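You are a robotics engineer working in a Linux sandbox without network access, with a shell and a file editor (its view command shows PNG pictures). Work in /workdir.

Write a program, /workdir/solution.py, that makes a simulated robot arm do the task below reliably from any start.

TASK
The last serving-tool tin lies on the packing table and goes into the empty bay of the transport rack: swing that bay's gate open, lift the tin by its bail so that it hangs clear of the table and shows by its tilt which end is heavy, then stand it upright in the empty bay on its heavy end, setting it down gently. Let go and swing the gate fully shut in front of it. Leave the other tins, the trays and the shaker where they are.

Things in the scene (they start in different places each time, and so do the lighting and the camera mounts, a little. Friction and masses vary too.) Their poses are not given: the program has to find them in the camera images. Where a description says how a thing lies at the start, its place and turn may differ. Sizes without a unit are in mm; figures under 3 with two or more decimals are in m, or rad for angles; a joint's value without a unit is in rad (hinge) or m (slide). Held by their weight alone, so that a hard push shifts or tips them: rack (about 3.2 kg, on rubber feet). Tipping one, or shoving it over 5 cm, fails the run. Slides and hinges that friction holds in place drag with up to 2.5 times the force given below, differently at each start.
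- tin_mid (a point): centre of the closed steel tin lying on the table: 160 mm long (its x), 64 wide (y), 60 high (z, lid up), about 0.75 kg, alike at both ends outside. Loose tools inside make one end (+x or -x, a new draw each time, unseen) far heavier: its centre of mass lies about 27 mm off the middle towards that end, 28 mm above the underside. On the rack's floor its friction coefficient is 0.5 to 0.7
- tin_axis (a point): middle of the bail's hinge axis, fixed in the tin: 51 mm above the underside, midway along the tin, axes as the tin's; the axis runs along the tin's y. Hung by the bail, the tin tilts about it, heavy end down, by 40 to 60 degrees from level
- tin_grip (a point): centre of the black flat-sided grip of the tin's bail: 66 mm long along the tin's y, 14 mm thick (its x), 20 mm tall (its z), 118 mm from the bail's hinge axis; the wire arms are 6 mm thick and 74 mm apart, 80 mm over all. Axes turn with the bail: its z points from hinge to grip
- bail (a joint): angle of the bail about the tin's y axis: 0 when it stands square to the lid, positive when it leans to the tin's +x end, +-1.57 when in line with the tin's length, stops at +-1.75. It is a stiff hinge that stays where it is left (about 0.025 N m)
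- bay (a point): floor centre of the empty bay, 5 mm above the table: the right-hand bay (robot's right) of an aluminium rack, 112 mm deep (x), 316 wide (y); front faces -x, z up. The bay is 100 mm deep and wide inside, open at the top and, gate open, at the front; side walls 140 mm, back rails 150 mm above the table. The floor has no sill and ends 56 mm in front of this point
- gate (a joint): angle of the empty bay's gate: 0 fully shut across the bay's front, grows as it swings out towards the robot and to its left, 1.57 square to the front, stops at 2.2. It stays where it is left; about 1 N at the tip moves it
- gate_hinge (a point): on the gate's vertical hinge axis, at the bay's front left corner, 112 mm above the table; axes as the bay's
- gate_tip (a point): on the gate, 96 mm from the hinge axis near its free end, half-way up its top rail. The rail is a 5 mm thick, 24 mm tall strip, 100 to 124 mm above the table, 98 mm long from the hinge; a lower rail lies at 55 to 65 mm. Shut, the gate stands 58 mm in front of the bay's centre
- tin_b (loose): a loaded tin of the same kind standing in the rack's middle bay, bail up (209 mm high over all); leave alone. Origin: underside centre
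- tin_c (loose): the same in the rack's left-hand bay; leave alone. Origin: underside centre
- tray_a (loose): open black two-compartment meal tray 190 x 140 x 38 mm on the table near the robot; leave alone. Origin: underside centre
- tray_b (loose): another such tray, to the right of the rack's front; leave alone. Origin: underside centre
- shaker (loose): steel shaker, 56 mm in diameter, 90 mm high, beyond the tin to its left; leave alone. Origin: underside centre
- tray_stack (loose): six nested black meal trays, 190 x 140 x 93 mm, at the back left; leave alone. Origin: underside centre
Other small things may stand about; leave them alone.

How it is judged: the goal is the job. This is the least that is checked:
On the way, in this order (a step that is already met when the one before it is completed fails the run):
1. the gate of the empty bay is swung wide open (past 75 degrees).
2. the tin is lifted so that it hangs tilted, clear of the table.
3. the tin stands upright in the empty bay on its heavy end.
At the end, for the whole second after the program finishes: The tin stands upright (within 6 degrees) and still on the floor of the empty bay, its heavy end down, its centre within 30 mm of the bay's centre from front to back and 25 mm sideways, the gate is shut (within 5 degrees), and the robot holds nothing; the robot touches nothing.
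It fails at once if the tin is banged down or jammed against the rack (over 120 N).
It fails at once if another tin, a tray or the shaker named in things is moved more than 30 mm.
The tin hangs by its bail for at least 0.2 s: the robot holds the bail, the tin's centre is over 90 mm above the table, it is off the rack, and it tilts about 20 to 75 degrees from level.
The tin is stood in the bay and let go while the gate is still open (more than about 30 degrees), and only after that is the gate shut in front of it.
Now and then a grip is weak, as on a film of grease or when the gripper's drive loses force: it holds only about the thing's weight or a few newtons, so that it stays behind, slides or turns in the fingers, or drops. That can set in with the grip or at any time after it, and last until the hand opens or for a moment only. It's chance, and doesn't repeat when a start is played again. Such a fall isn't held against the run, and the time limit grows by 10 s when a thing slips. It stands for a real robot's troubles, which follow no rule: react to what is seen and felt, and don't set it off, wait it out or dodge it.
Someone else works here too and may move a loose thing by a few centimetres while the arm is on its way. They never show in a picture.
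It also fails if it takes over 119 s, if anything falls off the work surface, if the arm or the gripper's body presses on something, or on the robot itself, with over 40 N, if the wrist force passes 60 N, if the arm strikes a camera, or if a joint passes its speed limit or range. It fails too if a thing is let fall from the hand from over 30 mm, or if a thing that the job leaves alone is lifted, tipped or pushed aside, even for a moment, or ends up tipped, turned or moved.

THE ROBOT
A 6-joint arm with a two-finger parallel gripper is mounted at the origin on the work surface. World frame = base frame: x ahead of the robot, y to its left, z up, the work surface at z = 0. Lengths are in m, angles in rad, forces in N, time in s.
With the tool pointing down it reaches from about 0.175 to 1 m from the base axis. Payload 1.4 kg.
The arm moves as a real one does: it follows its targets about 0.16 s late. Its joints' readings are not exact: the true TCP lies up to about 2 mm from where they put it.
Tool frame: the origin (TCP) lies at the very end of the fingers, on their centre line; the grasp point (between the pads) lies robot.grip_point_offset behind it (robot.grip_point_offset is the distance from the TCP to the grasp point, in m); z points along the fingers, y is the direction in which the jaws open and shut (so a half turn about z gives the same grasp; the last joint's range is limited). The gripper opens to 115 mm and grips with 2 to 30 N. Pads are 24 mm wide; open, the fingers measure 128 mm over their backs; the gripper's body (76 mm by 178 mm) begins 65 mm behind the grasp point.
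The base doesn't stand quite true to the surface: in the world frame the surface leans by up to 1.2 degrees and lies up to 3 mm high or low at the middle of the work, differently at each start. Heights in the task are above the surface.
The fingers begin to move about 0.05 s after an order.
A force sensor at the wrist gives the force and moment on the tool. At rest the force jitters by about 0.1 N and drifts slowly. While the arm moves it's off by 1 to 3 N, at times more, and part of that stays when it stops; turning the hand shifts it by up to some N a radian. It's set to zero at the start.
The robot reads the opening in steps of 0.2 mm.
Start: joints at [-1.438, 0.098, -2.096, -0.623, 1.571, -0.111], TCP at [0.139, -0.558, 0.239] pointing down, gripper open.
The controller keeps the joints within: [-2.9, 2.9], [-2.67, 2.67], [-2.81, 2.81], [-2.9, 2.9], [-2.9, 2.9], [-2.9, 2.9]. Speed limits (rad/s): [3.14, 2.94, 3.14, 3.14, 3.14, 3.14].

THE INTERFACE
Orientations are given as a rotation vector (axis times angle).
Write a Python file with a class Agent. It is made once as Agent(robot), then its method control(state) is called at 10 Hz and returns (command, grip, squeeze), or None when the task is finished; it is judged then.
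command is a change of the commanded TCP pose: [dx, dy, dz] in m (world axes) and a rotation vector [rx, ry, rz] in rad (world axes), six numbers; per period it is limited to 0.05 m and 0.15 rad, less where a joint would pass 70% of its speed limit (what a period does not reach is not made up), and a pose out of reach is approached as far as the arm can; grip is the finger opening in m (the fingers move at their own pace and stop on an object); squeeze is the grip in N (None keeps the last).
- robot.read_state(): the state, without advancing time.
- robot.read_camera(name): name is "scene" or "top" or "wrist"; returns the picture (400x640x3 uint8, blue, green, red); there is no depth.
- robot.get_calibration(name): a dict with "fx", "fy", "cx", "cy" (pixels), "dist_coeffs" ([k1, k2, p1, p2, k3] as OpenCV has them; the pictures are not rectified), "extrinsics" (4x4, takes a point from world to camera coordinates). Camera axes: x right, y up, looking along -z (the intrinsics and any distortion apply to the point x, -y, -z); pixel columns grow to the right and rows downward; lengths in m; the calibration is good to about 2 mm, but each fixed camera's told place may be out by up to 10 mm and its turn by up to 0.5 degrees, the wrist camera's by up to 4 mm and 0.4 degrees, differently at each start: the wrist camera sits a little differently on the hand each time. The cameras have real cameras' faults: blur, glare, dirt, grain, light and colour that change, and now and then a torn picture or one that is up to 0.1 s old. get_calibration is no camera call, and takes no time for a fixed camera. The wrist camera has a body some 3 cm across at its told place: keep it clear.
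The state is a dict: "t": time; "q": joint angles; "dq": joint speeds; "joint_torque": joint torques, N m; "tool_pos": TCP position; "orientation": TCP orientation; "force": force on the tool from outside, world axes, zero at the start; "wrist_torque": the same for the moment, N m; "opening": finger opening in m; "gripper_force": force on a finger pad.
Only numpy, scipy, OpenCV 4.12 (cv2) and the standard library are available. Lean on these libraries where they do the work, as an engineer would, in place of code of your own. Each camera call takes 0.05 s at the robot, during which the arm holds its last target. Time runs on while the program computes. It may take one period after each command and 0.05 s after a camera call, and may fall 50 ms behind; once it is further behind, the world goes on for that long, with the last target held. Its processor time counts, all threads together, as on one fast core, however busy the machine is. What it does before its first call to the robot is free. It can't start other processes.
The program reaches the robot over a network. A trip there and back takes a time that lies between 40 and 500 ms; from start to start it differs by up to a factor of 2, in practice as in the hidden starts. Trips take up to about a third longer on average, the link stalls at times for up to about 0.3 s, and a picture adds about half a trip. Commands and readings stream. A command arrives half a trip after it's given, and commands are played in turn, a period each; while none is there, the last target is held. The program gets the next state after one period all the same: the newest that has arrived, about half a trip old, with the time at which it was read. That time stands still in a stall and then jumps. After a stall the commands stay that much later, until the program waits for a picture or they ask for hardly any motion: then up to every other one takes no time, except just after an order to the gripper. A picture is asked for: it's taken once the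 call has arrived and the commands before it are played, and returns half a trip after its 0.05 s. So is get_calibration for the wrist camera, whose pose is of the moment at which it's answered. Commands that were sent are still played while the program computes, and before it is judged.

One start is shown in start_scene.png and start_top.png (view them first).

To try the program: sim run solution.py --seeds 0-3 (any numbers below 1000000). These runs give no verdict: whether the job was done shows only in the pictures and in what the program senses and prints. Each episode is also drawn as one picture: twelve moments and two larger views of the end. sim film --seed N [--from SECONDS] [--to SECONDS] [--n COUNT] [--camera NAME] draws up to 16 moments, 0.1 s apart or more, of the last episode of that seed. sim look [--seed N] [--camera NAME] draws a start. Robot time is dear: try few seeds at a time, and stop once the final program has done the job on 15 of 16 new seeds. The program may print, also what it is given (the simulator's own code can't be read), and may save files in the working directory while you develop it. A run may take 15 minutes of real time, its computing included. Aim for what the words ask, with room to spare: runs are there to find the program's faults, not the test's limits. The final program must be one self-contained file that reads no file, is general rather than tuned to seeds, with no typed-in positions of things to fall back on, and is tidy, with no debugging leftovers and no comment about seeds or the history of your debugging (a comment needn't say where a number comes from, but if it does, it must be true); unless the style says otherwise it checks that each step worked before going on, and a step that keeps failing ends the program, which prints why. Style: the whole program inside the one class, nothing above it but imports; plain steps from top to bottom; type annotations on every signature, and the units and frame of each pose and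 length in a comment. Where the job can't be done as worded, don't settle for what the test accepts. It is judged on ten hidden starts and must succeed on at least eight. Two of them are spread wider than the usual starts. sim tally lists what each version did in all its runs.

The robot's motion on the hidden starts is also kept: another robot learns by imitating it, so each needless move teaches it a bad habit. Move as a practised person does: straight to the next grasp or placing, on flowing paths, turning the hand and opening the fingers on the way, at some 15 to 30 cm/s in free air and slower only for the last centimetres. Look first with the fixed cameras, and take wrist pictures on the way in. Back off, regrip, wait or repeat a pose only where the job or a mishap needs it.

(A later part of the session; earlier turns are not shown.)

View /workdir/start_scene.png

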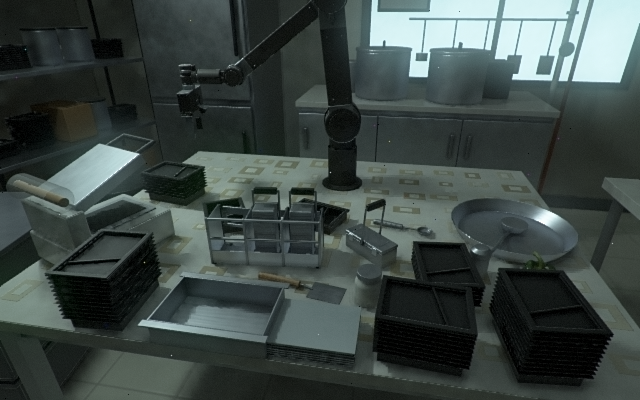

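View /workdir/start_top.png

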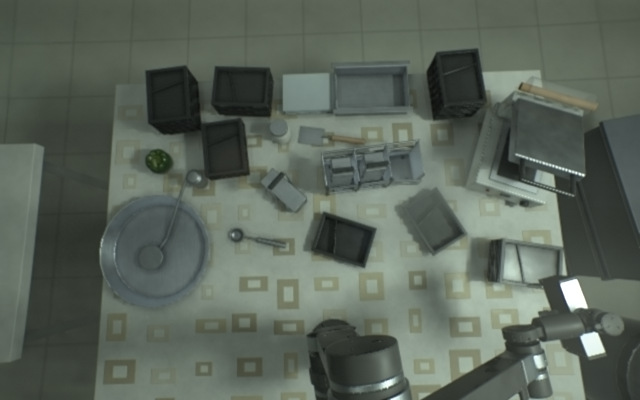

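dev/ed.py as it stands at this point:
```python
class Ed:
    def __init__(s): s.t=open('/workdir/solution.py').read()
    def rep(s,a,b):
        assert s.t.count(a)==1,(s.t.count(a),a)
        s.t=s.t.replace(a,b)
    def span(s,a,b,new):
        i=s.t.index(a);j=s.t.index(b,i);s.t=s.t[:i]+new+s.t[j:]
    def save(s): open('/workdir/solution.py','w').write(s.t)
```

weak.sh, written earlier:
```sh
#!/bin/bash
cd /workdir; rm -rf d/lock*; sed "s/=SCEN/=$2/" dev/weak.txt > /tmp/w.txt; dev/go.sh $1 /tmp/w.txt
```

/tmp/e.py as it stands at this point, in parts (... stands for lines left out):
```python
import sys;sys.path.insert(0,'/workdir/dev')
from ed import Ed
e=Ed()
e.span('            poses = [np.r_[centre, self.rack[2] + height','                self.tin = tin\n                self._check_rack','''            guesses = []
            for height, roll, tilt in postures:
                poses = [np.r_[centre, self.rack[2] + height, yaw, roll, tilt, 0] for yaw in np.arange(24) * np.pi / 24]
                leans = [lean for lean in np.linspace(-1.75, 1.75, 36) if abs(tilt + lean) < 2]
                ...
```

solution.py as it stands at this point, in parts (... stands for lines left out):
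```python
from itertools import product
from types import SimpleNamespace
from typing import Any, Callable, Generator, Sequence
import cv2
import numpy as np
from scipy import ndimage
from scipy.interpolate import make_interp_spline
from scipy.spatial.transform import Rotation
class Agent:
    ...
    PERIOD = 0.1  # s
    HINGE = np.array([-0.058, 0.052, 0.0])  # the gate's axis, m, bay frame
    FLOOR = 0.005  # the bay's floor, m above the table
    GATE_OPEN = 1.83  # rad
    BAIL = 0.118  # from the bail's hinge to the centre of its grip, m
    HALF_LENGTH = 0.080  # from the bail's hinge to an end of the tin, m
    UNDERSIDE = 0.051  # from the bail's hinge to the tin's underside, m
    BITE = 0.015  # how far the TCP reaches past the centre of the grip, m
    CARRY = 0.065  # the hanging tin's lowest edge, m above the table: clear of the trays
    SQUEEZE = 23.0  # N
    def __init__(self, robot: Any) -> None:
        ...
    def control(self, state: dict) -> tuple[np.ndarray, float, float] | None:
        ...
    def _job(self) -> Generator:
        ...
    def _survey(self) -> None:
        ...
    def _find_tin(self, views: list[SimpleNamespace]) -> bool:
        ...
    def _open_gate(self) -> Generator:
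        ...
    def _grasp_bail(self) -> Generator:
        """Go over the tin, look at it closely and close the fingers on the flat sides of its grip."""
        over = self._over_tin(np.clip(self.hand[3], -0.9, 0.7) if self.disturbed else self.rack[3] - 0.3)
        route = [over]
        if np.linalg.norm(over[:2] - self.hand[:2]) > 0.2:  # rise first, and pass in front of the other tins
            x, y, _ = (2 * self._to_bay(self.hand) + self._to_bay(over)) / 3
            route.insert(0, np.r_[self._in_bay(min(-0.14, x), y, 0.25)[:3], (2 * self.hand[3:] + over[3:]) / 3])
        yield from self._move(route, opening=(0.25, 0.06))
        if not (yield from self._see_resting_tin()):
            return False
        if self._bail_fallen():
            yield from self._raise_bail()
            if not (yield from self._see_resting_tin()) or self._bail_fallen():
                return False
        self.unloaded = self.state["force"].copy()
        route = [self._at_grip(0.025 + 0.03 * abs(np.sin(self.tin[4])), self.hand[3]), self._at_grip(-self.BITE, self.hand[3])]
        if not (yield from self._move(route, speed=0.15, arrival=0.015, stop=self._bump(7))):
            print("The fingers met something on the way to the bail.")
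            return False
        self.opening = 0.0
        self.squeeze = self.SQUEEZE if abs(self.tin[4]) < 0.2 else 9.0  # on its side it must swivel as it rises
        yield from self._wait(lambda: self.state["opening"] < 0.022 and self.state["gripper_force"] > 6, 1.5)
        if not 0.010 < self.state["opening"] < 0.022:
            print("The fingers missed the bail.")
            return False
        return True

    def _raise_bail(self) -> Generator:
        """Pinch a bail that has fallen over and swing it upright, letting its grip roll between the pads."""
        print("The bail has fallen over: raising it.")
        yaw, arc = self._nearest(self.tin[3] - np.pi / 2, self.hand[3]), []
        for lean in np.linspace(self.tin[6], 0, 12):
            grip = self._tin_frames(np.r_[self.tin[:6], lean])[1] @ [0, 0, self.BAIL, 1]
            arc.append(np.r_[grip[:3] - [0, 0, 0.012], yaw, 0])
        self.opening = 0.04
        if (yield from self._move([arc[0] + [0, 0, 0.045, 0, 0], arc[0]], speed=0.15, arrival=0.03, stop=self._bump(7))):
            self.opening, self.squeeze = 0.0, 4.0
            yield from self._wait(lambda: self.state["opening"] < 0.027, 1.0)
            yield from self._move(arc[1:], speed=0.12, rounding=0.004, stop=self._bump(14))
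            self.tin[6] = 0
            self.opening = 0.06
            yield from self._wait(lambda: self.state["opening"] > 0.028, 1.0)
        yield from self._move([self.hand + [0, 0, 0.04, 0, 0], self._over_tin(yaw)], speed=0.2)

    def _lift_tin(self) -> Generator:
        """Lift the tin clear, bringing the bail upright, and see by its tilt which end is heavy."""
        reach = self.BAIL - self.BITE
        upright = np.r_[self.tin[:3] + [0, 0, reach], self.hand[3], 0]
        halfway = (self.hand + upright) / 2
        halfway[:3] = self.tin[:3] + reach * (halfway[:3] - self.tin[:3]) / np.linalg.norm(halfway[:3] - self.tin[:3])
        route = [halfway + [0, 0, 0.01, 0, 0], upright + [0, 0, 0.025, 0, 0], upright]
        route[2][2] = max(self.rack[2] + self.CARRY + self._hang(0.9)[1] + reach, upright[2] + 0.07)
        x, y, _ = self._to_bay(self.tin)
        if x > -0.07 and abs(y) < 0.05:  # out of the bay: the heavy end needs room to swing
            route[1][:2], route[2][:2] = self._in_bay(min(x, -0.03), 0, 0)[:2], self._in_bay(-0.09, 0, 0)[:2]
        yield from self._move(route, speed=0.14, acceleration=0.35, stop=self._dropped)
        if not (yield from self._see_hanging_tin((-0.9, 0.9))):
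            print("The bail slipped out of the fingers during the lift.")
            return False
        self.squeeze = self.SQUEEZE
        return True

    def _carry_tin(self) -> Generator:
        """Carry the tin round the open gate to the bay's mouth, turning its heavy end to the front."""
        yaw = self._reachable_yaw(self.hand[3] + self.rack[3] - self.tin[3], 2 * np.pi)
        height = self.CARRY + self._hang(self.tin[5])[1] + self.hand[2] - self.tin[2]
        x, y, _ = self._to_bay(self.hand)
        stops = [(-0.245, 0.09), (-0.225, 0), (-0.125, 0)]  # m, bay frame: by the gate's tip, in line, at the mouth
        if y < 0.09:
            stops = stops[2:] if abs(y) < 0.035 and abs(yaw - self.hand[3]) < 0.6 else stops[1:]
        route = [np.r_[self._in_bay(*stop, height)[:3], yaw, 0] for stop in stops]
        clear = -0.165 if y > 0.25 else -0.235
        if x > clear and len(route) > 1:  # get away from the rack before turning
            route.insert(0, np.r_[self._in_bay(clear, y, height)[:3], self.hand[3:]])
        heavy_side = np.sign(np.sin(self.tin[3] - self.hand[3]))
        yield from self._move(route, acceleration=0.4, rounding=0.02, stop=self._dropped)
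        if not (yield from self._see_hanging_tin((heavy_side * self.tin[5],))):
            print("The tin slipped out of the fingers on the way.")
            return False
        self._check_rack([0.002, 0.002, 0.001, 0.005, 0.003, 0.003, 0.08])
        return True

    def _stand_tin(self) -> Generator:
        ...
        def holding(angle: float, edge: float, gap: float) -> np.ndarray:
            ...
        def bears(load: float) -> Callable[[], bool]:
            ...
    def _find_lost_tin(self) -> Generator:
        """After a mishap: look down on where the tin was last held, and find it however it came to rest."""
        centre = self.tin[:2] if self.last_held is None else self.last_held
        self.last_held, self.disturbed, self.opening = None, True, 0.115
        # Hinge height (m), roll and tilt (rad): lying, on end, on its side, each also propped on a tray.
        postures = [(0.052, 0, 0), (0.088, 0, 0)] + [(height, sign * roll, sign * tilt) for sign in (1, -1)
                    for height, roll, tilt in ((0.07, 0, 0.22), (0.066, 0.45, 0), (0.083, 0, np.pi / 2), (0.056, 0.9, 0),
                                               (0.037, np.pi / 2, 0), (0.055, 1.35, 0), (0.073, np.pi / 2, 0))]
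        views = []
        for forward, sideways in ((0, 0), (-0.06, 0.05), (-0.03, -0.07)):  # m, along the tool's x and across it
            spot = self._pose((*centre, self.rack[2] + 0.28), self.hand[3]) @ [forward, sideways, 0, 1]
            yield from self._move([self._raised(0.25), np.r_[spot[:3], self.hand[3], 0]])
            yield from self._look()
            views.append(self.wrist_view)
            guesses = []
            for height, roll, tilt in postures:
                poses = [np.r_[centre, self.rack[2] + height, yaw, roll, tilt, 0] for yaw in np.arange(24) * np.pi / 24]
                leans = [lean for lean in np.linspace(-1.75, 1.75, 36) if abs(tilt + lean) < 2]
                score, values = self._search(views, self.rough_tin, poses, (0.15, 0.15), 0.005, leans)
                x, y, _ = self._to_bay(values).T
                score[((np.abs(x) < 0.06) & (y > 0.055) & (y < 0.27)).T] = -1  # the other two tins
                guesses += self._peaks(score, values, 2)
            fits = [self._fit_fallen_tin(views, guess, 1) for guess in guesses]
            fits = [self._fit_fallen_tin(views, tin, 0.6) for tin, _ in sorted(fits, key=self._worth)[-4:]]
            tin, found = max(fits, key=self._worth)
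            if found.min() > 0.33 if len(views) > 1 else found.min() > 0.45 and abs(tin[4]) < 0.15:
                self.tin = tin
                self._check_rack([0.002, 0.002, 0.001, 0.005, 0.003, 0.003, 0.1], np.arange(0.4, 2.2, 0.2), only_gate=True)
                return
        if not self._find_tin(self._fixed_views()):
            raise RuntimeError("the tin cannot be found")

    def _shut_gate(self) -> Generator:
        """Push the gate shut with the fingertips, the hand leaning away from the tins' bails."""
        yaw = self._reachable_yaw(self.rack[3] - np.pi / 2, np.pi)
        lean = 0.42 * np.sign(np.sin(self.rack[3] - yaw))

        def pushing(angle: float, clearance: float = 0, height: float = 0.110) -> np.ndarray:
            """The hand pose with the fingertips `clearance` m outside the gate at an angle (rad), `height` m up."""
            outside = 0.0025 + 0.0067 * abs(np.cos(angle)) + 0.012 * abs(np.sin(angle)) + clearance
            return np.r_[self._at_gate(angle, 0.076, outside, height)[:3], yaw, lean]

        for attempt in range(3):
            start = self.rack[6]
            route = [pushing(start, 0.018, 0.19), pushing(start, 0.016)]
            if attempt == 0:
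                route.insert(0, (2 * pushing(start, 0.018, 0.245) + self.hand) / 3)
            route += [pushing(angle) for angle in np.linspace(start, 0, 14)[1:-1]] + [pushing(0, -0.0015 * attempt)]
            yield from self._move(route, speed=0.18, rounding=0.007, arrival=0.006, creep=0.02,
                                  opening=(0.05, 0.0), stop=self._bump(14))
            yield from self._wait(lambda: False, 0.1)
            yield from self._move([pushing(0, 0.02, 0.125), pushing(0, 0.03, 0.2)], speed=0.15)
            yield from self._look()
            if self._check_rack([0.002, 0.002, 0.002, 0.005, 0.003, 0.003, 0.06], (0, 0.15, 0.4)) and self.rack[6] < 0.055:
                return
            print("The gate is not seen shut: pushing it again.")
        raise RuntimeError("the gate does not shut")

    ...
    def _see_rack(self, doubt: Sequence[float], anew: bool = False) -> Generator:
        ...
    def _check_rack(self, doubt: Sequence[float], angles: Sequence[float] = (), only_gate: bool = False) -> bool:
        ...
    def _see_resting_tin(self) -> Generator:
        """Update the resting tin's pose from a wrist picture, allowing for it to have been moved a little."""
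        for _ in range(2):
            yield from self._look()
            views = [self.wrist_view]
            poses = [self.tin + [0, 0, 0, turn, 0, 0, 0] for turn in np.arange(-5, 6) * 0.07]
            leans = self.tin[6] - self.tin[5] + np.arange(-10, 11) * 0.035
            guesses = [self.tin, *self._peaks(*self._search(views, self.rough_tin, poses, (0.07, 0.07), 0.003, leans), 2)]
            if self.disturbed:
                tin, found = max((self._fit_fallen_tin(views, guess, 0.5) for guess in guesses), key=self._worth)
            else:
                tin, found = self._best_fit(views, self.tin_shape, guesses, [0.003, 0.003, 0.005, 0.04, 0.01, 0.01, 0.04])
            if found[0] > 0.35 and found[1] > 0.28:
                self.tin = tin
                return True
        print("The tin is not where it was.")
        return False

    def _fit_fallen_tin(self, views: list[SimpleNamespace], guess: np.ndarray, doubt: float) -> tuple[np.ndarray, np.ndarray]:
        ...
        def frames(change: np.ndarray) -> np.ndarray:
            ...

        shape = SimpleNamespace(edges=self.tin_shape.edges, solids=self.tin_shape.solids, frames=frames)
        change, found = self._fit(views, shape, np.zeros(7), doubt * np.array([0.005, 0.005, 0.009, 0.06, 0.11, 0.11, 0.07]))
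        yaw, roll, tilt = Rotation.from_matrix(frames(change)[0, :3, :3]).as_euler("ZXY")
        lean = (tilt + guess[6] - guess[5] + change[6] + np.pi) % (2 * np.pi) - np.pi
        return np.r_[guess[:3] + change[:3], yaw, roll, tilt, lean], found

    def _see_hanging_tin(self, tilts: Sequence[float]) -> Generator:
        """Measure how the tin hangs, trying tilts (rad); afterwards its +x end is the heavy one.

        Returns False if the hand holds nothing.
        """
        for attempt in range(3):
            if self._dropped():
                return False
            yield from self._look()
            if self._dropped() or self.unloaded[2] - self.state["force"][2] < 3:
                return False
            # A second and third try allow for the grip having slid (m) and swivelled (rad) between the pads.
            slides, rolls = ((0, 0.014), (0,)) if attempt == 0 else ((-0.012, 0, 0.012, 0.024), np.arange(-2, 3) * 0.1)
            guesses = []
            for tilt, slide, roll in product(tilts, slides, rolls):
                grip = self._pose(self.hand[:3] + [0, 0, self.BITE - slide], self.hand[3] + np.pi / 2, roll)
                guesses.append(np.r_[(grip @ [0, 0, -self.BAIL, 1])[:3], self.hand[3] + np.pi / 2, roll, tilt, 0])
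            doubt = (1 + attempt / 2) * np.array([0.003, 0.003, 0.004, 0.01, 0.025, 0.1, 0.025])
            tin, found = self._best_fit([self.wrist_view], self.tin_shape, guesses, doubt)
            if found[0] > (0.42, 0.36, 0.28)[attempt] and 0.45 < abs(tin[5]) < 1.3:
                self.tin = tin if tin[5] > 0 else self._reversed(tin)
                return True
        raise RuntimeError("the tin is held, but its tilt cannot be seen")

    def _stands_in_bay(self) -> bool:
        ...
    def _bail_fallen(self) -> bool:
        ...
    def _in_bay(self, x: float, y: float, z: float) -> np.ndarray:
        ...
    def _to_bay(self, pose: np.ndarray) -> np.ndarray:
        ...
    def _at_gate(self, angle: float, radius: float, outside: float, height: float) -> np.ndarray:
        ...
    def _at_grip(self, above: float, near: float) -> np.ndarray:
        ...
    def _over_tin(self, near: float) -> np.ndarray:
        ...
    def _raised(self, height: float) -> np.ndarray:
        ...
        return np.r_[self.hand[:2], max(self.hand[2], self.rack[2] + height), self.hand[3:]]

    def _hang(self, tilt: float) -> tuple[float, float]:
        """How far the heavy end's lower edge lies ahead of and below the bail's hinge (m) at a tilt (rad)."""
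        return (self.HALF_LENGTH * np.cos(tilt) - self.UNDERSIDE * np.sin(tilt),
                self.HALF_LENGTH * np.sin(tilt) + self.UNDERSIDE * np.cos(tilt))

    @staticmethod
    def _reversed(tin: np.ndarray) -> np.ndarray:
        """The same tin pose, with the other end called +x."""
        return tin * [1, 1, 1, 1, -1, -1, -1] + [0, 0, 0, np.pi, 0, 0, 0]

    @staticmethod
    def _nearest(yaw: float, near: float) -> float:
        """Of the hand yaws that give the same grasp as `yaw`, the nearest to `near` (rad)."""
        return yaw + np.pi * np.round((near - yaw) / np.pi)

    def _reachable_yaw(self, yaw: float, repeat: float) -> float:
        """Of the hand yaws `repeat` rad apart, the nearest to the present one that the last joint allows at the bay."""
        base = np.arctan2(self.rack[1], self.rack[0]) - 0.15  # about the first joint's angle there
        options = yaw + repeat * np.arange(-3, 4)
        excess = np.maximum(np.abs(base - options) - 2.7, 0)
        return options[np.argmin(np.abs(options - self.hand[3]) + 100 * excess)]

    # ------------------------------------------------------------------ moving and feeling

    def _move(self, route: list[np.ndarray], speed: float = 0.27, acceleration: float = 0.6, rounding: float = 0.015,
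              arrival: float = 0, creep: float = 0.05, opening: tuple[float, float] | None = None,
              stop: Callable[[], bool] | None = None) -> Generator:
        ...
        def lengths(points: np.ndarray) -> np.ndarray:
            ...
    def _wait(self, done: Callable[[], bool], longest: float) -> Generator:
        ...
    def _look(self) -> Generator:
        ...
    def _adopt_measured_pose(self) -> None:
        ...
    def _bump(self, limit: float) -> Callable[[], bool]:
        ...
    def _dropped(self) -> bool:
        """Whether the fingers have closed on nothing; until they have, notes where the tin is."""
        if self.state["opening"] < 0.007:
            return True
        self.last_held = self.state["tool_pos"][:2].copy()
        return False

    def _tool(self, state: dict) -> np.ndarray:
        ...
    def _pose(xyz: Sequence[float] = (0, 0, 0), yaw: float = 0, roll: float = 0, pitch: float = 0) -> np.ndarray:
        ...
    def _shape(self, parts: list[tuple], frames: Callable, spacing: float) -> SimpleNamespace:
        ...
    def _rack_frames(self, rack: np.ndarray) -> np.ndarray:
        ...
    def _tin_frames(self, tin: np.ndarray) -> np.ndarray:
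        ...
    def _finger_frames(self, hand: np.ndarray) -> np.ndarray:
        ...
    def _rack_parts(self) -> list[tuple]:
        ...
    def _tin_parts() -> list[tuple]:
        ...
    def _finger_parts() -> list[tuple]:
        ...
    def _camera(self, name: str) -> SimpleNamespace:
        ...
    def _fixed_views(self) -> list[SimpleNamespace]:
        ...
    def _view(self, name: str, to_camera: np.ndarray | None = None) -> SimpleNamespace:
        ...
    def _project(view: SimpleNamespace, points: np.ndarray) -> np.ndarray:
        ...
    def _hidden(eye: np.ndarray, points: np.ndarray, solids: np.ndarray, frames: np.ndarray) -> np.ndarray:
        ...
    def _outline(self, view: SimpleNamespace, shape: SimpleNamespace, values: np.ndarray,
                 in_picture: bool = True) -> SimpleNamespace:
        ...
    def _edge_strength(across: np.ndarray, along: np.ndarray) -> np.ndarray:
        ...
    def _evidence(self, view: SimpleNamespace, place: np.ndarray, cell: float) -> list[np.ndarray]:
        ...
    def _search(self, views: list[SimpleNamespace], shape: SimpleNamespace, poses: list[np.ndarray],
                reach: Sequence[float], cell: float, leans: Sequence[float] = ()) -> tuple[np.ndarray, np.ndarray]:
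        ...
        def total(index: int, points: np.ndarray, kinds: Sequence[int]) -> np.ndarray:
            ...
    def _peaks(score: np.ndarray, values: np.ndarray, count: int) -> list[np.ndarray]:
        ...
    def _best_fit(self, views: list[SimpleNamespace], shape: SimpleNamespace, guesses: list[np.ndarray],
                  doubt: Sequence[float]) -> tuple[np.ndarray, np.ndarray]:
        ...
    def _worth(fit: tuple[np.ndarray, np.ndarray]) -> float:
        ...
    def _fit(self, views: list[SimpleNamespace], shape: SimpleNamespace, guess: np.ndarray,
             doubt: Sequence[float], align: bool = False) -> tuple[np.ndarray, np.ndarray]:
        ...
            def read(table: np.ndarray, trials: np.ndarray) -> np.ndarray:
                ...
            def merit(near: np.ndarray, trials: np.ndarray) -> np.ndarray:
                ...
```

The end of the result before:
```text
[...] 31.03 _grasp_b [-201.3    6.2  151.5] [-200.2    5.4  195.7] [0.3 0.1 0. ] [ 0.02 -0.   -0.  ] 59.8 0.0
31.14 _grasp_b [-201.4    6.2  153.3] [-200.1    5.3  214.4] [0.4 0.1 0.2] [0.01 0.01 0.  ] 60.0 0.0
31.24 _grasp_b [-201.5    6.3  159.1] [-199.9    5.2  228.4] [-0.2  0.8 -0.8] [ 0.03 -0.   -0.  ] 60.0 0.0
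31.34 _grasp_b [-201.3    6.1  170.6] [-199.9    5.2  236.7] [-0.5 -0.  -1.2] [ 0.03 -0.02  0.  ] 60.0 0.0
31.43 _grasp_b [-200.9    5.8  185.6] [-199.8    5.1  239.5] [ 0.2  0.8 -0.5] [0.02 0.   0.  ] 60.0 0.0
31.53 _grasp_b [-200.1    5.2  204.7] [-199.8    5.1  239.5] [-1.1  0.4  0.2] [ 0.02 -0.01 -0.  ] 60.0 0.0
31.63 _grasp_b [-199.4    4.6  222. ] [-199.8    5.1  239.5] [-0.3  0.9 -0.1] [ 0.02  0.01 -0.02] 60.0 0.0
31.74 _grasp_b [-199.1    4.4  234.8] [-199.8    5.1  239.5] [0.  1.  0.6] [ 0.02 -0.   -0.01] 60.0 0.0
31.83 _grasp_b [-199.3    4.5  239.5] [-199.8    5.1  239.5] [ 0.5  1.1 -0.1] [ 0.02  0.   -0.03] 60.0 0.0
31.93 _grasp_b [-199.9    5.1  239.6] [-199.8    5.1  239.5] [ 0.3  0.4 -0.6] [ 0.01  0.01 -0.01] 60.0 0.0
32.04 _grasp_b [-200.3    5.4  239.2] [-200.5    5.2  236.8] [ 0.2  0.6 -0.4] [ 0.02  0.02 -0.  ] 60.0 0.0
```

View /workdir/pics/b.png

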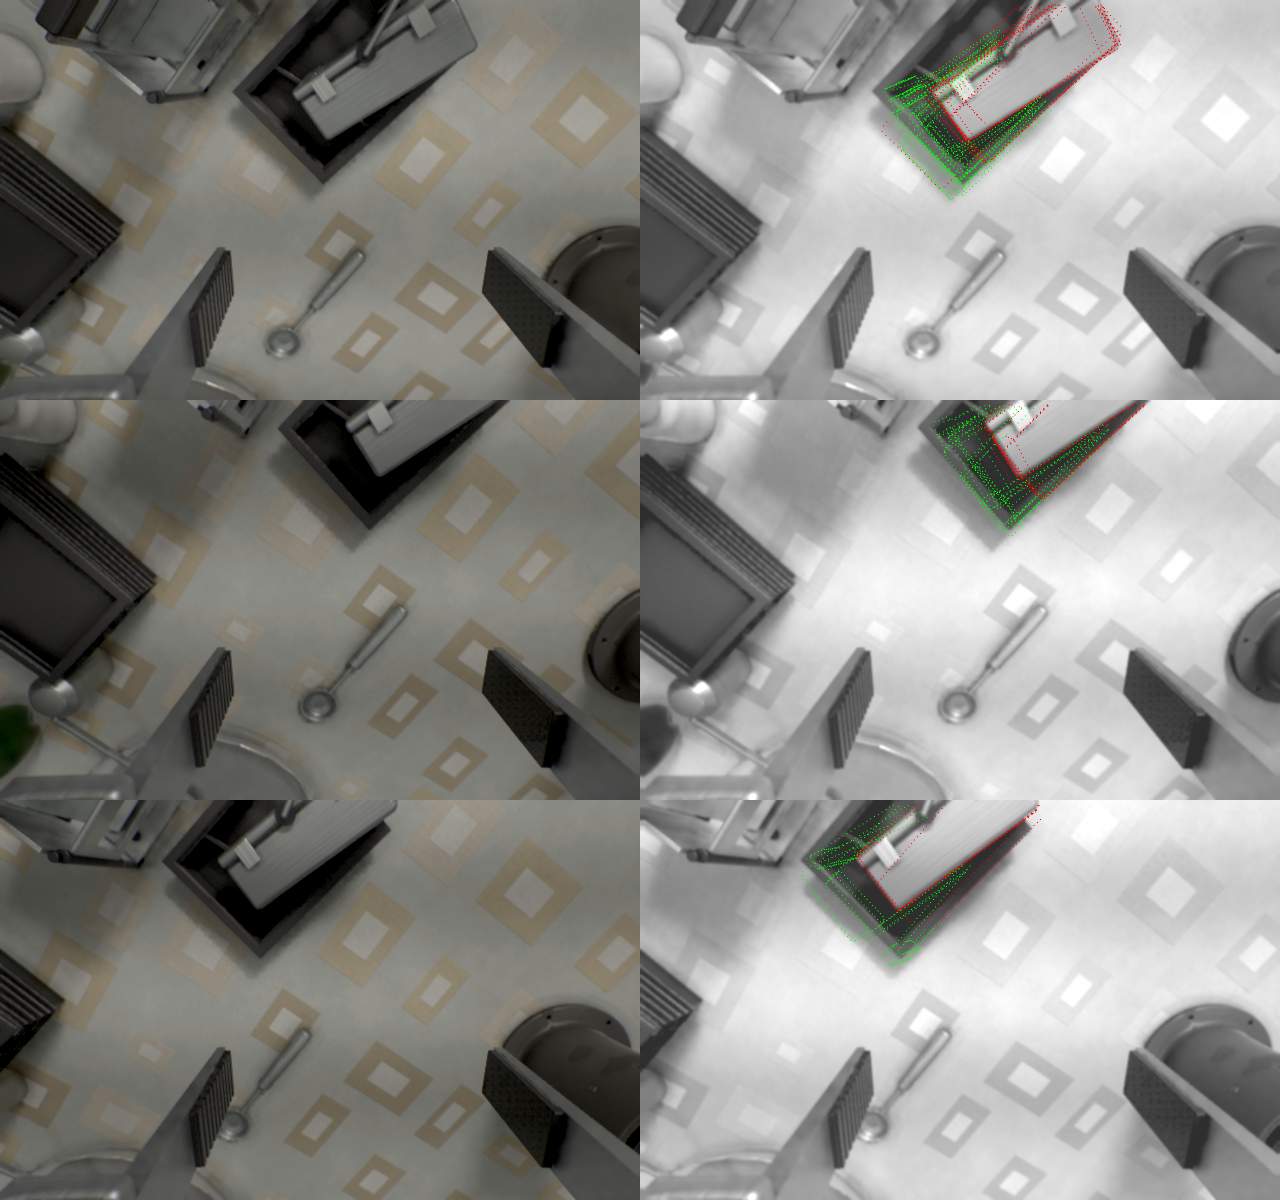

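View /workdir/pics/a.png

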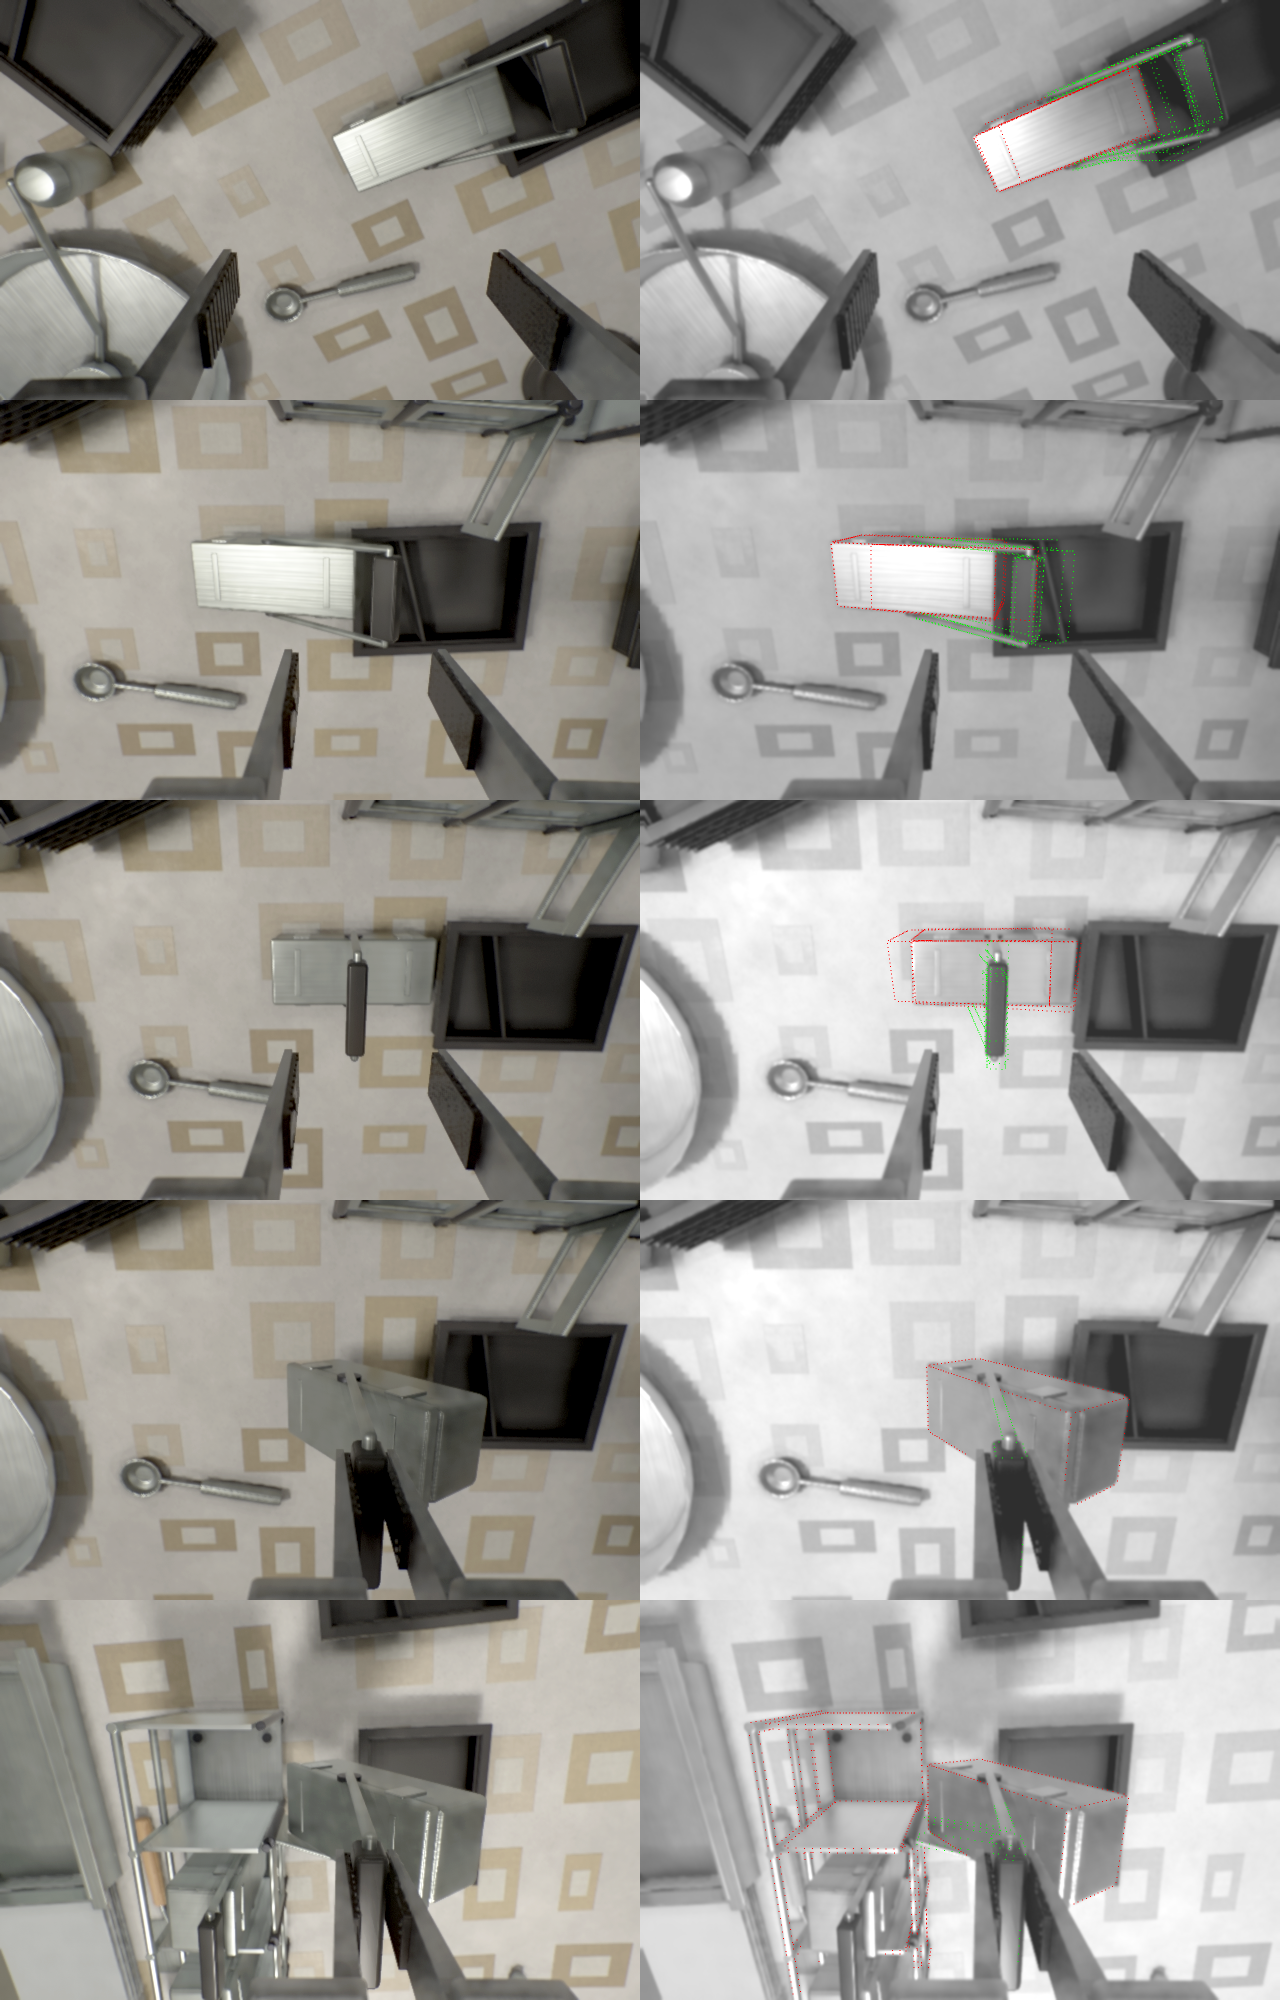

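```bash
cd /workdir; cat > /tmp/e.py <<'E'
import sys;sys.path.insert(0,'/workdir/dev')
from ed import Ed
e=Ed()
e.rep('''        over = self._over_tin(np.clip(self.hand[3], -0.9, 0.7) if self.disturbed else self.rack[3] - 0.3)
''','''        # Either end may be the heavy one, so the first grasp lies between the two yaws that the bay may call for.
        over = self._over_tin(self.hand[3] if self.disturbed else self.rack[3] - 0.3)
        over = self._over_tin(self._reachable_yaw(over[3], np.pi, over, over[3]))
''')
e.span('    def _reachable_yaw','    # -----','''    @staticmethod
    def _reachable_yaw(yaw: float, repeat: float, place: np.ndarray, near: float) -> float:
        """Of the hand yaws `repeat` apart, the nearest to `near` that the last joint allows at a world place (rad)."""
        base = np.arctan2(place[1], place[0]) - 0.065 / np.hypot(place[0], place[1])  # the first joint's angle there
        options = yaw + repeat * np.arange(-3, 4)
        excess = np.maximum(np.abs(base - options) - 2.5, 0)
        return options[np.argmin(np.abs(options - near) + 100 * excess)]

''')
e.rep('self.rack[3] - self.tin[3], 2 * np.pi)','self.rack[3] - self.tin[3], 2 * np.pi, self.rack, self.hand[3])')
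e.rep('self.rack[3] - np.pi / 2, np.pi)','self.rack[3] - np.pi / 2, np.pi, self.rack, self.hand[3])')
e.rep('''        for lean in np.linspace(self.tin[6], 0, 12):''','''        for lean in np.linspace(self.tin[6], 0.3 * np.sign(self.tin[6]), 12):''')
e.rep('self.opening, self.squeeze = 0.0, 4.0','self.opening, self.squeeze = 0.0, 2.5')
e.rep('''            self.tin[6] = 0
            self.opening = 0.06
''','''            self.tin[6] = lean
            self.opening = 0.06
''')
e.rep('swing it upright, letting','swing it nearly upright, letting')
e.rep('''        if not (yield from self._see_hanging_tin((-0.9, 0.9))):''','''        expected = [np.r_[self.hand[:3] - [0, 0, reach], self.hand[3] + np.pi / 2, 0, tilt, 0] for tilt in (-0.95, 0.95)]
        if not (yield from self._see_hanging_tin(expected)):''')
e.rep('''        heavy_side = np.sign(np.sin(self.tin[3] - self.hand[3]))
''','''        turn = yaw - self.hand[3]
        hinge = self._pose(route[-1][:3], turn) @ np.r_[self.tin[:3] - self.hand[:3], 1]
        expected = np.r_[hinge[:3], self.tin[3] + turn, self.tin[4:]]
''')
e.rep('(heavy_side * self.tin[5],)','[expected]')
e.rep('tilts: Sequence[float]) -> Generator','expected: list[np.ndarray]) -> Generator')
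e.rep('Measure how the tin hangs, trying tilts (rad);','Measure how the tin hangs, starting from expected poses;')
e.span('            # A second and third try','            doubt = (1 + attempt','''            # The grip may have slid down and along (m) and swivelled (rad) between the pads.
            slips = product((0, 0.013), (0,), (0,)) if attempt == 0 else product(
                (-0.01, 0.003, 0.016), (-0.012, 0, 0.012), (-0.15, 0, 0.15))
            guesses = []
            for tin, (down, along, swivel) in product(expected, slips):
                grip = self._tin_frames(tin)[1] @ [0, along, self.BAIL - down, 1]
                hinge = self._pose(grip[:3], tin[3], tin[4] + swivel, tin[6]) @ [0, 0, -self.BAIL, 1]
                guesses.append(np.r_[hinge[:3], tin[3], tin[4] + swivel, tin[5:]])
''')
e.rep('''        for forward, sideways in ((0, 0), (-0.06, 0.05), (-0.03, -0.07)):  # m, along the tool's x and across it
            spot = self._pose((*centre, self.rack[2] + 0.28), self.hand[3]) @ [forward, sideways, 0, 1]
            yield from self._move([self._raised(0.25), np.r_[spot[:3], self.hand[3], 0]])
            yield from self._look()
            views.append(self.wrist_view)
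''','''        for forward, sideways in ((0.02, 0), (-0.02, 0.06), (0.04, -0.06), (0, 0)):  # m, along the tool's x and across
            spot = self._pose((*centre, self.rack[2] + 0.31), self.hand[3]) @ [forward, sideways, 0, 1]
            yaw = self._reachable_yaw(self.hand[3], 0.1, spot, self.hand[3])
            yield from self._move([self._raised(0.25), np.r_[spot[:3], yaw, 0]])
            yield from self._look()
            views = [*views[-1:], self.wrist_view]
''')
e.rep('''only_gate=True)
                return
''','''only_gate=True)
                return
            centre = tin[:2]
''')
e.rep('''        self.last_held = self.state["tool_pos"][:2].copy()''','''        self.last_held = (2 * self.state["tool_pos"][:2] + self.hand[:2]) / 3  # a falling tin flies on a little''')
e.rep('''            if self.disturbed:
                tin, found''','''            if self.disturbed:
                if np.abs(self.tin[4:6]).max() < 0.35:  # it may have settled flat since
                    level = np.r_[self.tin[:2], self.rack[2] + self.UNDERSIDE, self.tin[3], 0, 0, self.tin[6]]
                    poses = [level + [0, 0, 0, turn, 0, 0, 0] for turn in np.arange(-5, 6) * 0.07]
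                    guesses += self._peaks(*self._search(views, self.rough_tin, poses, (0.07, 0.07), 0.003, leans), 1)
                tin, found''')
e.rep('leans = self.tin[6] - self.tin[5] + np.arange(-10, 11) * 0.035','leans = self.tin[6] - self.tin[5] + np.arange(-14, 15) * 0.035')
e.save()
E
python3 /tmp/e.py; sed -i 's/        if doubt<1: s._rec(views,s.tin_shape,r,\[g\],doubt)/        if doubt<1 and s._worth(r)>.25: s._rec(views,s.tin_shape,r,[g],doubt)/' dev/wrap.txt; sed -i 's/^        s.D\[.fits.\].append((s.state/        s.D["fits"].append((s.state/' dev/wrap.txt
dev/weak.sh 11-14 "[('_carry_tin',16,999),('_carry_tin',19,999),('_carry_tin',22,999),('_carry_tin',14,999)]" | grep -v rough_
```

```text
seed 11: ran (77.54 s, 16.48 s of it while the program computed)
  peaks (forces smoothed over 0.04 s; joint_speed as a share of its limit): {'wrist_N': 9.84, 'joint_speed': 0.54}
  printed:
    0.1 fingers [-0.0043  0.0024 -0.0008  0.1151] [0.69 0.74]
    SCENARIO ('_carry_tin', 14, 999)
    5.4 rack_shape [ 0.5479 -0.284   0.0008 -0.1182 -0.0022 -0.0089  0.0705] [0.54 0.53]
    9.2 rack_shape [ 0.5497 -0.282  -0.0017 -0.129  -0.0001 -0.0082  1.8159] [0.51 0.32]
    12.8 tin_shape [ 0.5209  0.124   0.0435  1.8568  0.0107 -0.0056  0.3067] [0.64 0.64]
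    17.1 tin_shape [ 0.5193  0.1237  0.154   1.8737  0.0188 -0.92   -0.0051] [0.59 0.23]
    WEAK at 18.6083
    The tin slipped out of the fingers on the way.
    21.0 tin_shape [0.3812 0.0135 0.0752 2.8135 0.0217 0.1374 1.3325] [0.42 0.46]
    21.0 tin_shape [0.3486 0.0247 0.0775 2.804  0.1248 0.1932 1.978 ] [0.65 0.32]
    21.0 tin_shape [ 0.3507  0.0243  0.0756  2.7991  0.0833 -0.1392  0.6352] [0.6  0.37]
    24.6 tin_shape [ 0.3493  0.0233  0.069   2.8107  0.1987 -0.07   -2.0782] [0.56 0.27]
    24.6 tin_shape [0.3498 0.0235 0.07   2.808  0.1565 0.0596 0.6488] [0.56 0.56]
    24.6 tin_shape [ 0.3506  0.0232  0.0699  2.8087  0.1578 -0.1167  0.6585] [0.56 0.58]
    24.6 tin_shape [0.3499 0.0234 0.0699 2.8079 0.1574 0.0105 0.6502] [0.6  0.57]
    24.6 rack_shape [ 0.5546 -0.281  -0.0027 -0.1306 -0.0031 -0.0117  1.8117] [0.53 0.2 ]
    31.1 tin_shape [ 0.3532  0.0255  0.0827  2.8188  0.2036 -0.0404  0.7107] [0.42 0.46]
    31.1 tin_shape [ 0.3545  0.0228  0.0771  2.8184  0.1748 -0.0651  0.7026] [0.4  0.51]
    The fingers missed the bail.
    37.6 tin_shape [0.3861 0.0071 0.0613 2.862  0.3906 0.0123 1.511 ] [0.47 0.43]
    37.6 tin_shape [ 0.3369  0.0212  0.0613 -0.2634 -0.252  -0.092  -0.5037] [0.54 0.5 ]
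    37.6 tin_shape [0.3508 0.0186 0.0644 2.8725 0.2469 0.0244 0.653 ] [0.65 0.55]
    37.6 tin_shape [ 0.356   0.0213  0.0728  2.8091  0.1727 -0.3107  0.7003] [0.63 0.62]
    41.7 tin_shape [ 0.359   0.0209  0.072   2.822   0.1721 -0.0619  0.7446] [0.43 0.61]
    41.7 tin_shape [ 0.3547  0.022   0.0711  2.8164  0.1688 -0.1406  0.6983] [0.48 0.59]
    41.7 tin_shape [ 0.354   0.0224  0.0714  2.8189  0.1695 -0.1163  0.6898] [0.48 0.58]
    41.7 tin_shape [ 0.3567  0.021   0.0717  2.8072  0.1671 -0.3153  0.7243] [0.53 0.61]
    41.7 rack_shape [ 0.5564 -0.2815 -0.0038 -0.1245 -0.0022 -0.0122  1.8056] [0.5  0.34]
    47.6 tin_shape [ 0.3562  0.0213  0.071   2.8348  0.1871 -0.3002  0.7168] [0.46 0.67]
    47.6 tin_shape [ 0.3555  0.0214  0.0709  2.8332  0.1883 -0.2815  0.709 ] [0.45 0.66]
    47.6 tin_shape [ 0.3368  0.0277  0.074   2.8216  0.1827 -0.3451  0.4981] [0.46 0.41]
    47.6 tin_shape [ 0.3552  0.0214  0.0704  2.8352  0.1887 -0.0167  0.7054] [0.42 0.66]
    The bail has fallen over: raising it.
    52.8 tin_shape [ 0.3575  0.0219  0.0695  2.813   0.1846 -0.2683  0.3173] [0.5  0.69]
    52.8 tin_shape [ 0.357   0.0209  0.0704  2.7945  0.1963 -0.2659  0.323 ] [0.47 0.66]
    52.8 tin_shape [ 0.3778  0.0154  0.0751  2.8002  0.1642 -0.2734  0.4987] [0.4  0.52]
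    52.8 tin_shape [0.3484 0.0166 0.0592 2.8656 0.1082 0.0039 0.217 ] [0.39 0.43]
    57.9 tin_shape [ 0.3599  0.0178  0.1643  2.8678  0.0039 -0.9115 -0.0385] [0.19 0.24]
    58.4 tin_shape [ 0.3553  0.0035  0.1695  2.8765  0.1353 -0.8769 -0.0946] [0.34 0.33]
    59.9 tin_shape [ 0.366  -0.0007  0.1589  2.8805  0.1212 -0.8233 -0.014 ] [0.49 0.28]
    64.3 tin_shape [ 0.42   -0.2932  0.1569  6.1599 -0.1306  0.8191  0.0009] [0.55 0.15]
    64.3 rack_shape [ 0.5516 -0.2827 -0.0013 -0.1262 -0.003  -0.0088  1.8101] [0.5  0.51]
    70.7 tin_shape [ 0.5748 -0.2885  0.0815 -0.1506  0.0025  1.5589 -0.0305] [0.5  0.55]
    70.7 rack_shape [ 0.5517 -0.2852 -0.0016 -0.1274 -0.0021 -0.0109  1.8056] [0.54 0.35]
    76.0 rack_shape [ 0.5518 -0.2838 -0.0017 -0.1223 -0.0039 -0.0115  0.0241] [0.43 0.36]
    Done: the tin stands in its bay on its heavy end, and the gate is shut.
    /workdir/d/run_224635490.pkl
    {'open_': 5.7, 'grasp': 3.3, 'lift_': 8.8, 'carry': 8.7, 'find_': 3.0, 'stand': 8.9, 'shut_': 9.7, '': 0.6} maxq6 2.22
seed 12: ran (39.43 s, 14.61 s of it while the program computed)
  peaks (forces smoothed over 0.04 s; joint_speed as a share of its limit): {'wrist_N': 7.64, 'joint_speed': 0.33}
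  printed:
    0.1 fingers [ 0.0002  0.0008 -0.0041  0.1151] [0.63 0.54]
    SCENARIO ('_carry_tin', 16, 999)
    5.1 rack_shape [ 0.6028 -0.1637  0.004  -0.0824 -0.0052 -0.0213  0.2547] [0.56 0.47]
    8.4 rack_shape [ 0.6028 -0.1625  0.0035 -0.0883 -0.006  -0.0178  1.8795] [0.5  0.32]
    12.4 tin_shape [0.456  0.2238 0.0409 2.7011 0.0132 0.0047 0.1325] [0.65 0.6 ]
    16.3 tin_shape [0.4556 0.222  0.1645 2.6951 0.0108 1.0353 0.0015] [0.54 0.36]
    WEAK at 17.9667
    The tin slipped out of the fingers on the way.
    19.8 tin_shape [ 0.4549  0.0026  0.0645  2.8844  1.3523 -1.7562 -3.0076] [0.31 0.56]
    19.8 tin_shape [ 0.4586  0.0146  0.0602  0.5724 -1.4605 -0.7967 -2.4424] [0.41 0.44]
    22.9 tin_shape [ 0.5607 -0.0096  0.07    1.7999  1.477  -0.4423  1.2553] [0.47 0.31]
    Gave up: the tin cannot be found.
    /workdir/d/run_224603785.pkl
    {'open_': 4.9, 'grasp': 2.0, 'lift_': 8.4, 'carry': 8.0, 'find_': 1.5, '': 0.7} maxq6 2.06
seed 13: ran (98.43 s, 29.4 s of it while the program computed)
  peaks (forces smoothed over 0.04 s; joint_speed as a share of its limit): {'wrist_N': 8.06, 'joint_speed': 0.5}
  printed:
    0.1 fingers [-0.0012  0.0032 -0.0038  0.1151] [0.72 0.71]
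    SCENARIO ('_carry_tin', 19, 999)
    5.7 rack_shape [ 0.6277 -0.1728 -0.0044 -0.0555  0.0041  0.0079  0.2799] [0.53 0.64]
    9.4 rack_shape [ 0.6274 -0.1714 -0.0054 -0.0596  0.0046  0.01    1.8509] [0.47 0.38]
    13.5 tin_shape [ 0.4633  0.2956  0.0469  2.5858  0.0013 -0.0017 -0.1652] [0.68 0.65]
    17.5 tin_shape [ 0.4638  0.2919  0.1499  2.5738 -0.009   0.9552  0.0169] [0.58 0.44]
    WEAK at 19.4583
    The tin slipped out of the fingers on the way.
    21.5 tin_shape [ 0.317   0.0608  0.039   0.6993 -0.9947  0.309  -0.7426] [0.52 0.38]
    21.5 tin_shape [ 0.4212 -0.039   0.086   1.7739  0.0912  1.5051 -0.0818] [0.43 0.58]
    21.5 tin_shape [ 0.3215  0.0597  0.0379  0.0956 -1.4329 -0.2746 -1.3304] [0.63 0.42]
    21.5 tin_shape [ 0.3166  0.0671  0.0308  0.2064 -1.2684 -0.1604 -1.21  ] [0.71 0.55]
    25.3 tin_shape [ 0.3198  0.0601  0.0326  0.6252 -1.4047  0.2454 -0.8351] [0.57 0.49]
    25.3 tin_shape [ 0.3199  0.0601  0.0331  0.6475 -1.409   0.2691 -0.8149] [0.56 0.49]
    25.3 rack_shape [ 0.6276 -0.1709 -0.0037 -0.0576  0.0084  0.0159  0.4   ] [0.38 0.  ]
    31.6 tin_shape [ 0.3238  0.0615  0.0219  0.6189 -1.3799  0.245  -0.8209] [0.64 0.68]
    31.6 tin_shape [ 0.3252  0.0645  0.0337  0.3068 -1.3131 -0.0723 -1.296 ] [0.64 0.28]
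    31.6 tin_shape [ 0.3309  0.0569  0.0404 -0.8411 -1.5027 -1.2118 -2.2871] [0.45 0.59]
    The fingers missed the bail.
    38.6 tin_shape [ 0.342   0.0197  0.0323 -1.3365  1.4463  1.7188  1.5671] [0.69 0.36]
    38.6 tin_shape [ 0.3255  0.061   0.0364  1.2795 -1.3827  0.8949 -0.2193] [0.65 0.56]
    38.6 tin_shape [ 0.3201  0.0596  0.0313  0.0727 -1.4226 -0.309  -1.3825] [0.7  0.61]
    38.6 tin_shape [ 0.3206  0.0576  0.0278 -0.1788 -1.5007 -0.5588 -1.6478] [0.71 0.59]
    42.4 tin_shape [ 0.3375  0.0205  0.0201 -2.3851  1.3956  2.7502  2.5925] [0.49 0.31]
    42.4 tin_shape [ 0.3212  0.0595  0.0339  0.1371 -1.4243 -0.2508 -1.3222] [0.56 0.55]
    42.4 tin_shape [ 0.3212  0.0596  0.0343  0.1429 -1.4251 -0.244  -1.3169] [0.56 0.57]
    42.4 tin_shape [ 0.3212  0.0596  0.0336  0.1121 -1.421  -0.2748 -1.346 ] [0.56 0.56]
    42.4 rack_shape [ 0.6274 -0.1714 -0.0054 -0.0596  0.0046  0.01    0.4   ] [0. 0.]
    48.7 tin_shape [ 0.3238  0.0619  0.0217  0.6028 -1.3857  0.2261 -0.839 ] [0.64 0.64]
    48.7 tin_shape [ 0.326   0.0646  0.0413  0.4911 -1.4785  0.1124 -1.0373] [0.51 0.47]
    The fingers missed the bail.
    55.6 tin_shape [ 0.3421  0.0198  0.0332 -1.3568  1.4452  1.7385  1.5892] [0.68 0.36]
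    55.6 tin_shape [ 0.3207  0.057   0.0261 -0.3636 -1.5149 -0.7409 -1.8341] [0.71 0.53]
    55.6 tin_shape [ 0.3201  0.0595  0.0312  0.0891 -1.4271 -0.2925 -1.3672] [0.7  0.63]
    55.6 tin_shape [ 0.32    0.0596  0.0309  0.0865 -1.426  -0.2949 -1.3696] [0.7  0.63]
    59.4 tin_shape [ 0.3376  0.0206  0.0213 -2.3169  1.4065  2.6829  2.5279] [0.48 0.31]
    59.4 tin_shape [ 0.3213  0.0596  0.0336  0.1103 -1.4219 -0.2753 -1.3488] [0.57 0.57]
    59.4 tin_shape [ 0.3212  0.0596  0.0337  0.1311 -1.4232 -0.2561 -1.3288] [0.56 0.56]
    59.4 tin_shape [ 0.3212  0.0596  0.0333  0.105  -1.4201 -0.2823 -1.3535] [0.56 0.57]
    59.4 rack_shape [ 0.6274 -0.1714 -0.0054 -0.0596  0.0046  0.01    0.4   ] [0. 0.]
    65.7 tin_shape [ 0.3239  0.062   0.0219  0.5931 -1.3861  0.2162 -0.8494] [0.65 0.62]
    65.7 tin_shape [ 0.3262  0.0646  0.0417  0.4453 -1.4787  0.0679 -1.0881] [0.52 0.46]
    65.7 tin_shape [ 0.3169  0.0592  0.022   0.5205 -1.3876  0.1428 -0.8822] [0.52 0.52]
    The fingers missed the bail.
    72.6 tin_shape [ 0.3422  0.0198  0.0337 -1.3589  1.4465  1.7393  1.5918] [0.69 0.36]
    72.6 tin_shape [ 0.3212  0.0569  0.0268 -0.5858 -1.5253 -0.9634 -2.0582] [0.79 0.54]
    72.6 tin_shape [ 0.32    0.0597  0.0299  0.0949 -1.4269 -0.2857 -1.3624] [0.71 0.59]
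    72.6 tin_shape [ 0.3201  0.0597  0.0305  0.0705 -1.4273 -0.3104 -1.3872] [0.72 0.59]
    76.4 tin_shape [ 0.3378  0.0208  0.021  -2.3406  1.4     2.7067  2.5477] [0.49 0.31]
    76.4 tin_shape [ 0.3215  0.0597  0.0342  0.1271 -1.4229 -0.2594 -1.3334] [0.58 0.56]
    76.4 tin_shape [ 0.3215  0.0597  0.0339  0.1221 -1.424  -0.2653 -1.3381] [0.57 0.56]
    76.4 tin_shape [ 0.3215  0.0598  0.034   0.13   -1.4228 -0.2584 -1.3303] [0.57 0.56]
    76.4 rack_shape [ 0.6274 -0.1714 -0.0054 -0.0596  0.0046  0.01    0.4   ] [0. 0.]
    82.8 tin_shape [ 0.3238  0.062   0.022   0.5953 -1.3861  0.218  -0.8473] [0.65 0.64]
    82.8 tin_shape [ 0.3258  0.0644  0.0403  0.5559 -1.4742  0.1785 -0.9731] [0.51 0.47]
    The fingers missed the bail.
    89.7 tin_shape [ 0.342   0.0198  0.0332 -1.3552  1.4447  1.7368  1.5873] [0.68 0.36]
    89.7 tin_shape [ 0.3198  0.0596  0.0289  0.123  -1.4312 -0.2572 -1.3347] [0.72 0.61]
    89.7 tin_shape [ 0.3202  0.0595  0.0313  0.0934 -1.4312 -0.2877 -1.3644] [0.71 0.61]
    89.7 tin_shape [ 0.3199  0.0596  0.0295  0.0885 -1.4274 -0.2926 -1.3688] [0.71 0.62]
    93.6 tin_shape [ 0.3379  0.0211  0.0234 -2.3107  1.4179  2.6854  2.5237] [0.49 0.3 ]
    93.6 tin_shape [ 0.3211  0.0596  0.0339  0.1419 -1.4299 -0.245  -1.32  ] [0.57 0.57]
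    93.6 tin_shape [ 0.3211  0.0596  0.0338  0.134  -1.4258 -0.2533 -1.3277] [0.57 0.56]
    93.6 tin_shape [ 0.3212  0.0597  0.0339  0.1252 -1.4266 -0.2613 -1.3361] [0.57 0.57]
    93.6 rack_shape [ 0.6274 -0.1714 -0.0054 -0.0596  0.0046  0.01    0.4   ] [0. 0.]
    Gave up: the tin could not be stood in the bay.
    /workdir/d/run_224652404.pkl
    {'open_': 5.0, 'grasp': 2.9, 'lift_': 8.5, 'carry': 8.8, 'find_': 3.8, '': 0.7} maxq6 2.02
seed 14: ran (40.02 s, 14.28 s of it while the program computed)
  peaks (forces smoothed over 0.04 s; joint_speed as a share of its limit): {'wrist_N': 8.0, 'joint_speed': 0.46}
  printed:
    0.1 fingers [-0.0027  0.0022 -0.0025  0.1151] [0.61 0.63]
    SCENARIO ('_carry_tin', 22, 999)
    5.4 rack_shape [ 0.6202 -0.1898  0.0018  0.1181 -0.0085 -0.0189  0.3257] [0.55 0.62]
    8.8 rack_shape [ 0.6203 -0.1884  0.0007  0.1147 -0.0074 -0.0166  1.9062] [0.47 0.31]
    12.3 tin_shape [ 0.4511  0.2826  0.0458  2.1229  0.0068 -0.0023  0.1169] [0.73 0.58]
    16.2 tin_shape [ 0.4479  0.2815  0.1519  2.1296 -0.0037 -0.8871 -0.0142] [0.59 0.32]
    WEAK at 18.4583
    The tin slipped out of the fingers on the way.
    20.4 tin_shape [ 0.3488 -0.0783  0.0373  3.0685 -0.0118  0.3614 -0.4946] [0.52 0.29]
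    20.4 tin_shape [ 0.3414 -0.0971  0.0787  1.4099  0.0892 -1.5199  0.1469] [0.36 0.46]
    20.4 tin_shape [ 0.3567 -0.0802  0.0332  2.9954  0.0385 -0.0303 -0.4174] [0.52 0.32]
    23.7 tin_shape [ 0.3389 -0.1672  0.0105  2.2424 -1.3369 -0.747   0.7514] [0.55 0.31]
    Gave up: the tin cannot be found.
    /workdir/d/run_224606705.pkl
    {'open_': 4.2, 'grasp': 2.8, 'lift_': 8.2, 'carry': 9.7, 'find_': 1.6, '': 0.4} maxq6 2.29
seed 11 drawn, picture: /workdir/pics/film_32_11.png
seed 12 drawn, picture: /workdir/pics/film_32_12.png
seed 13 drawn, picture: /workdir/pics/film_32_13.png
seed 14 drawn, picture: /workdir/pics/film_32_14.png
4 run
```

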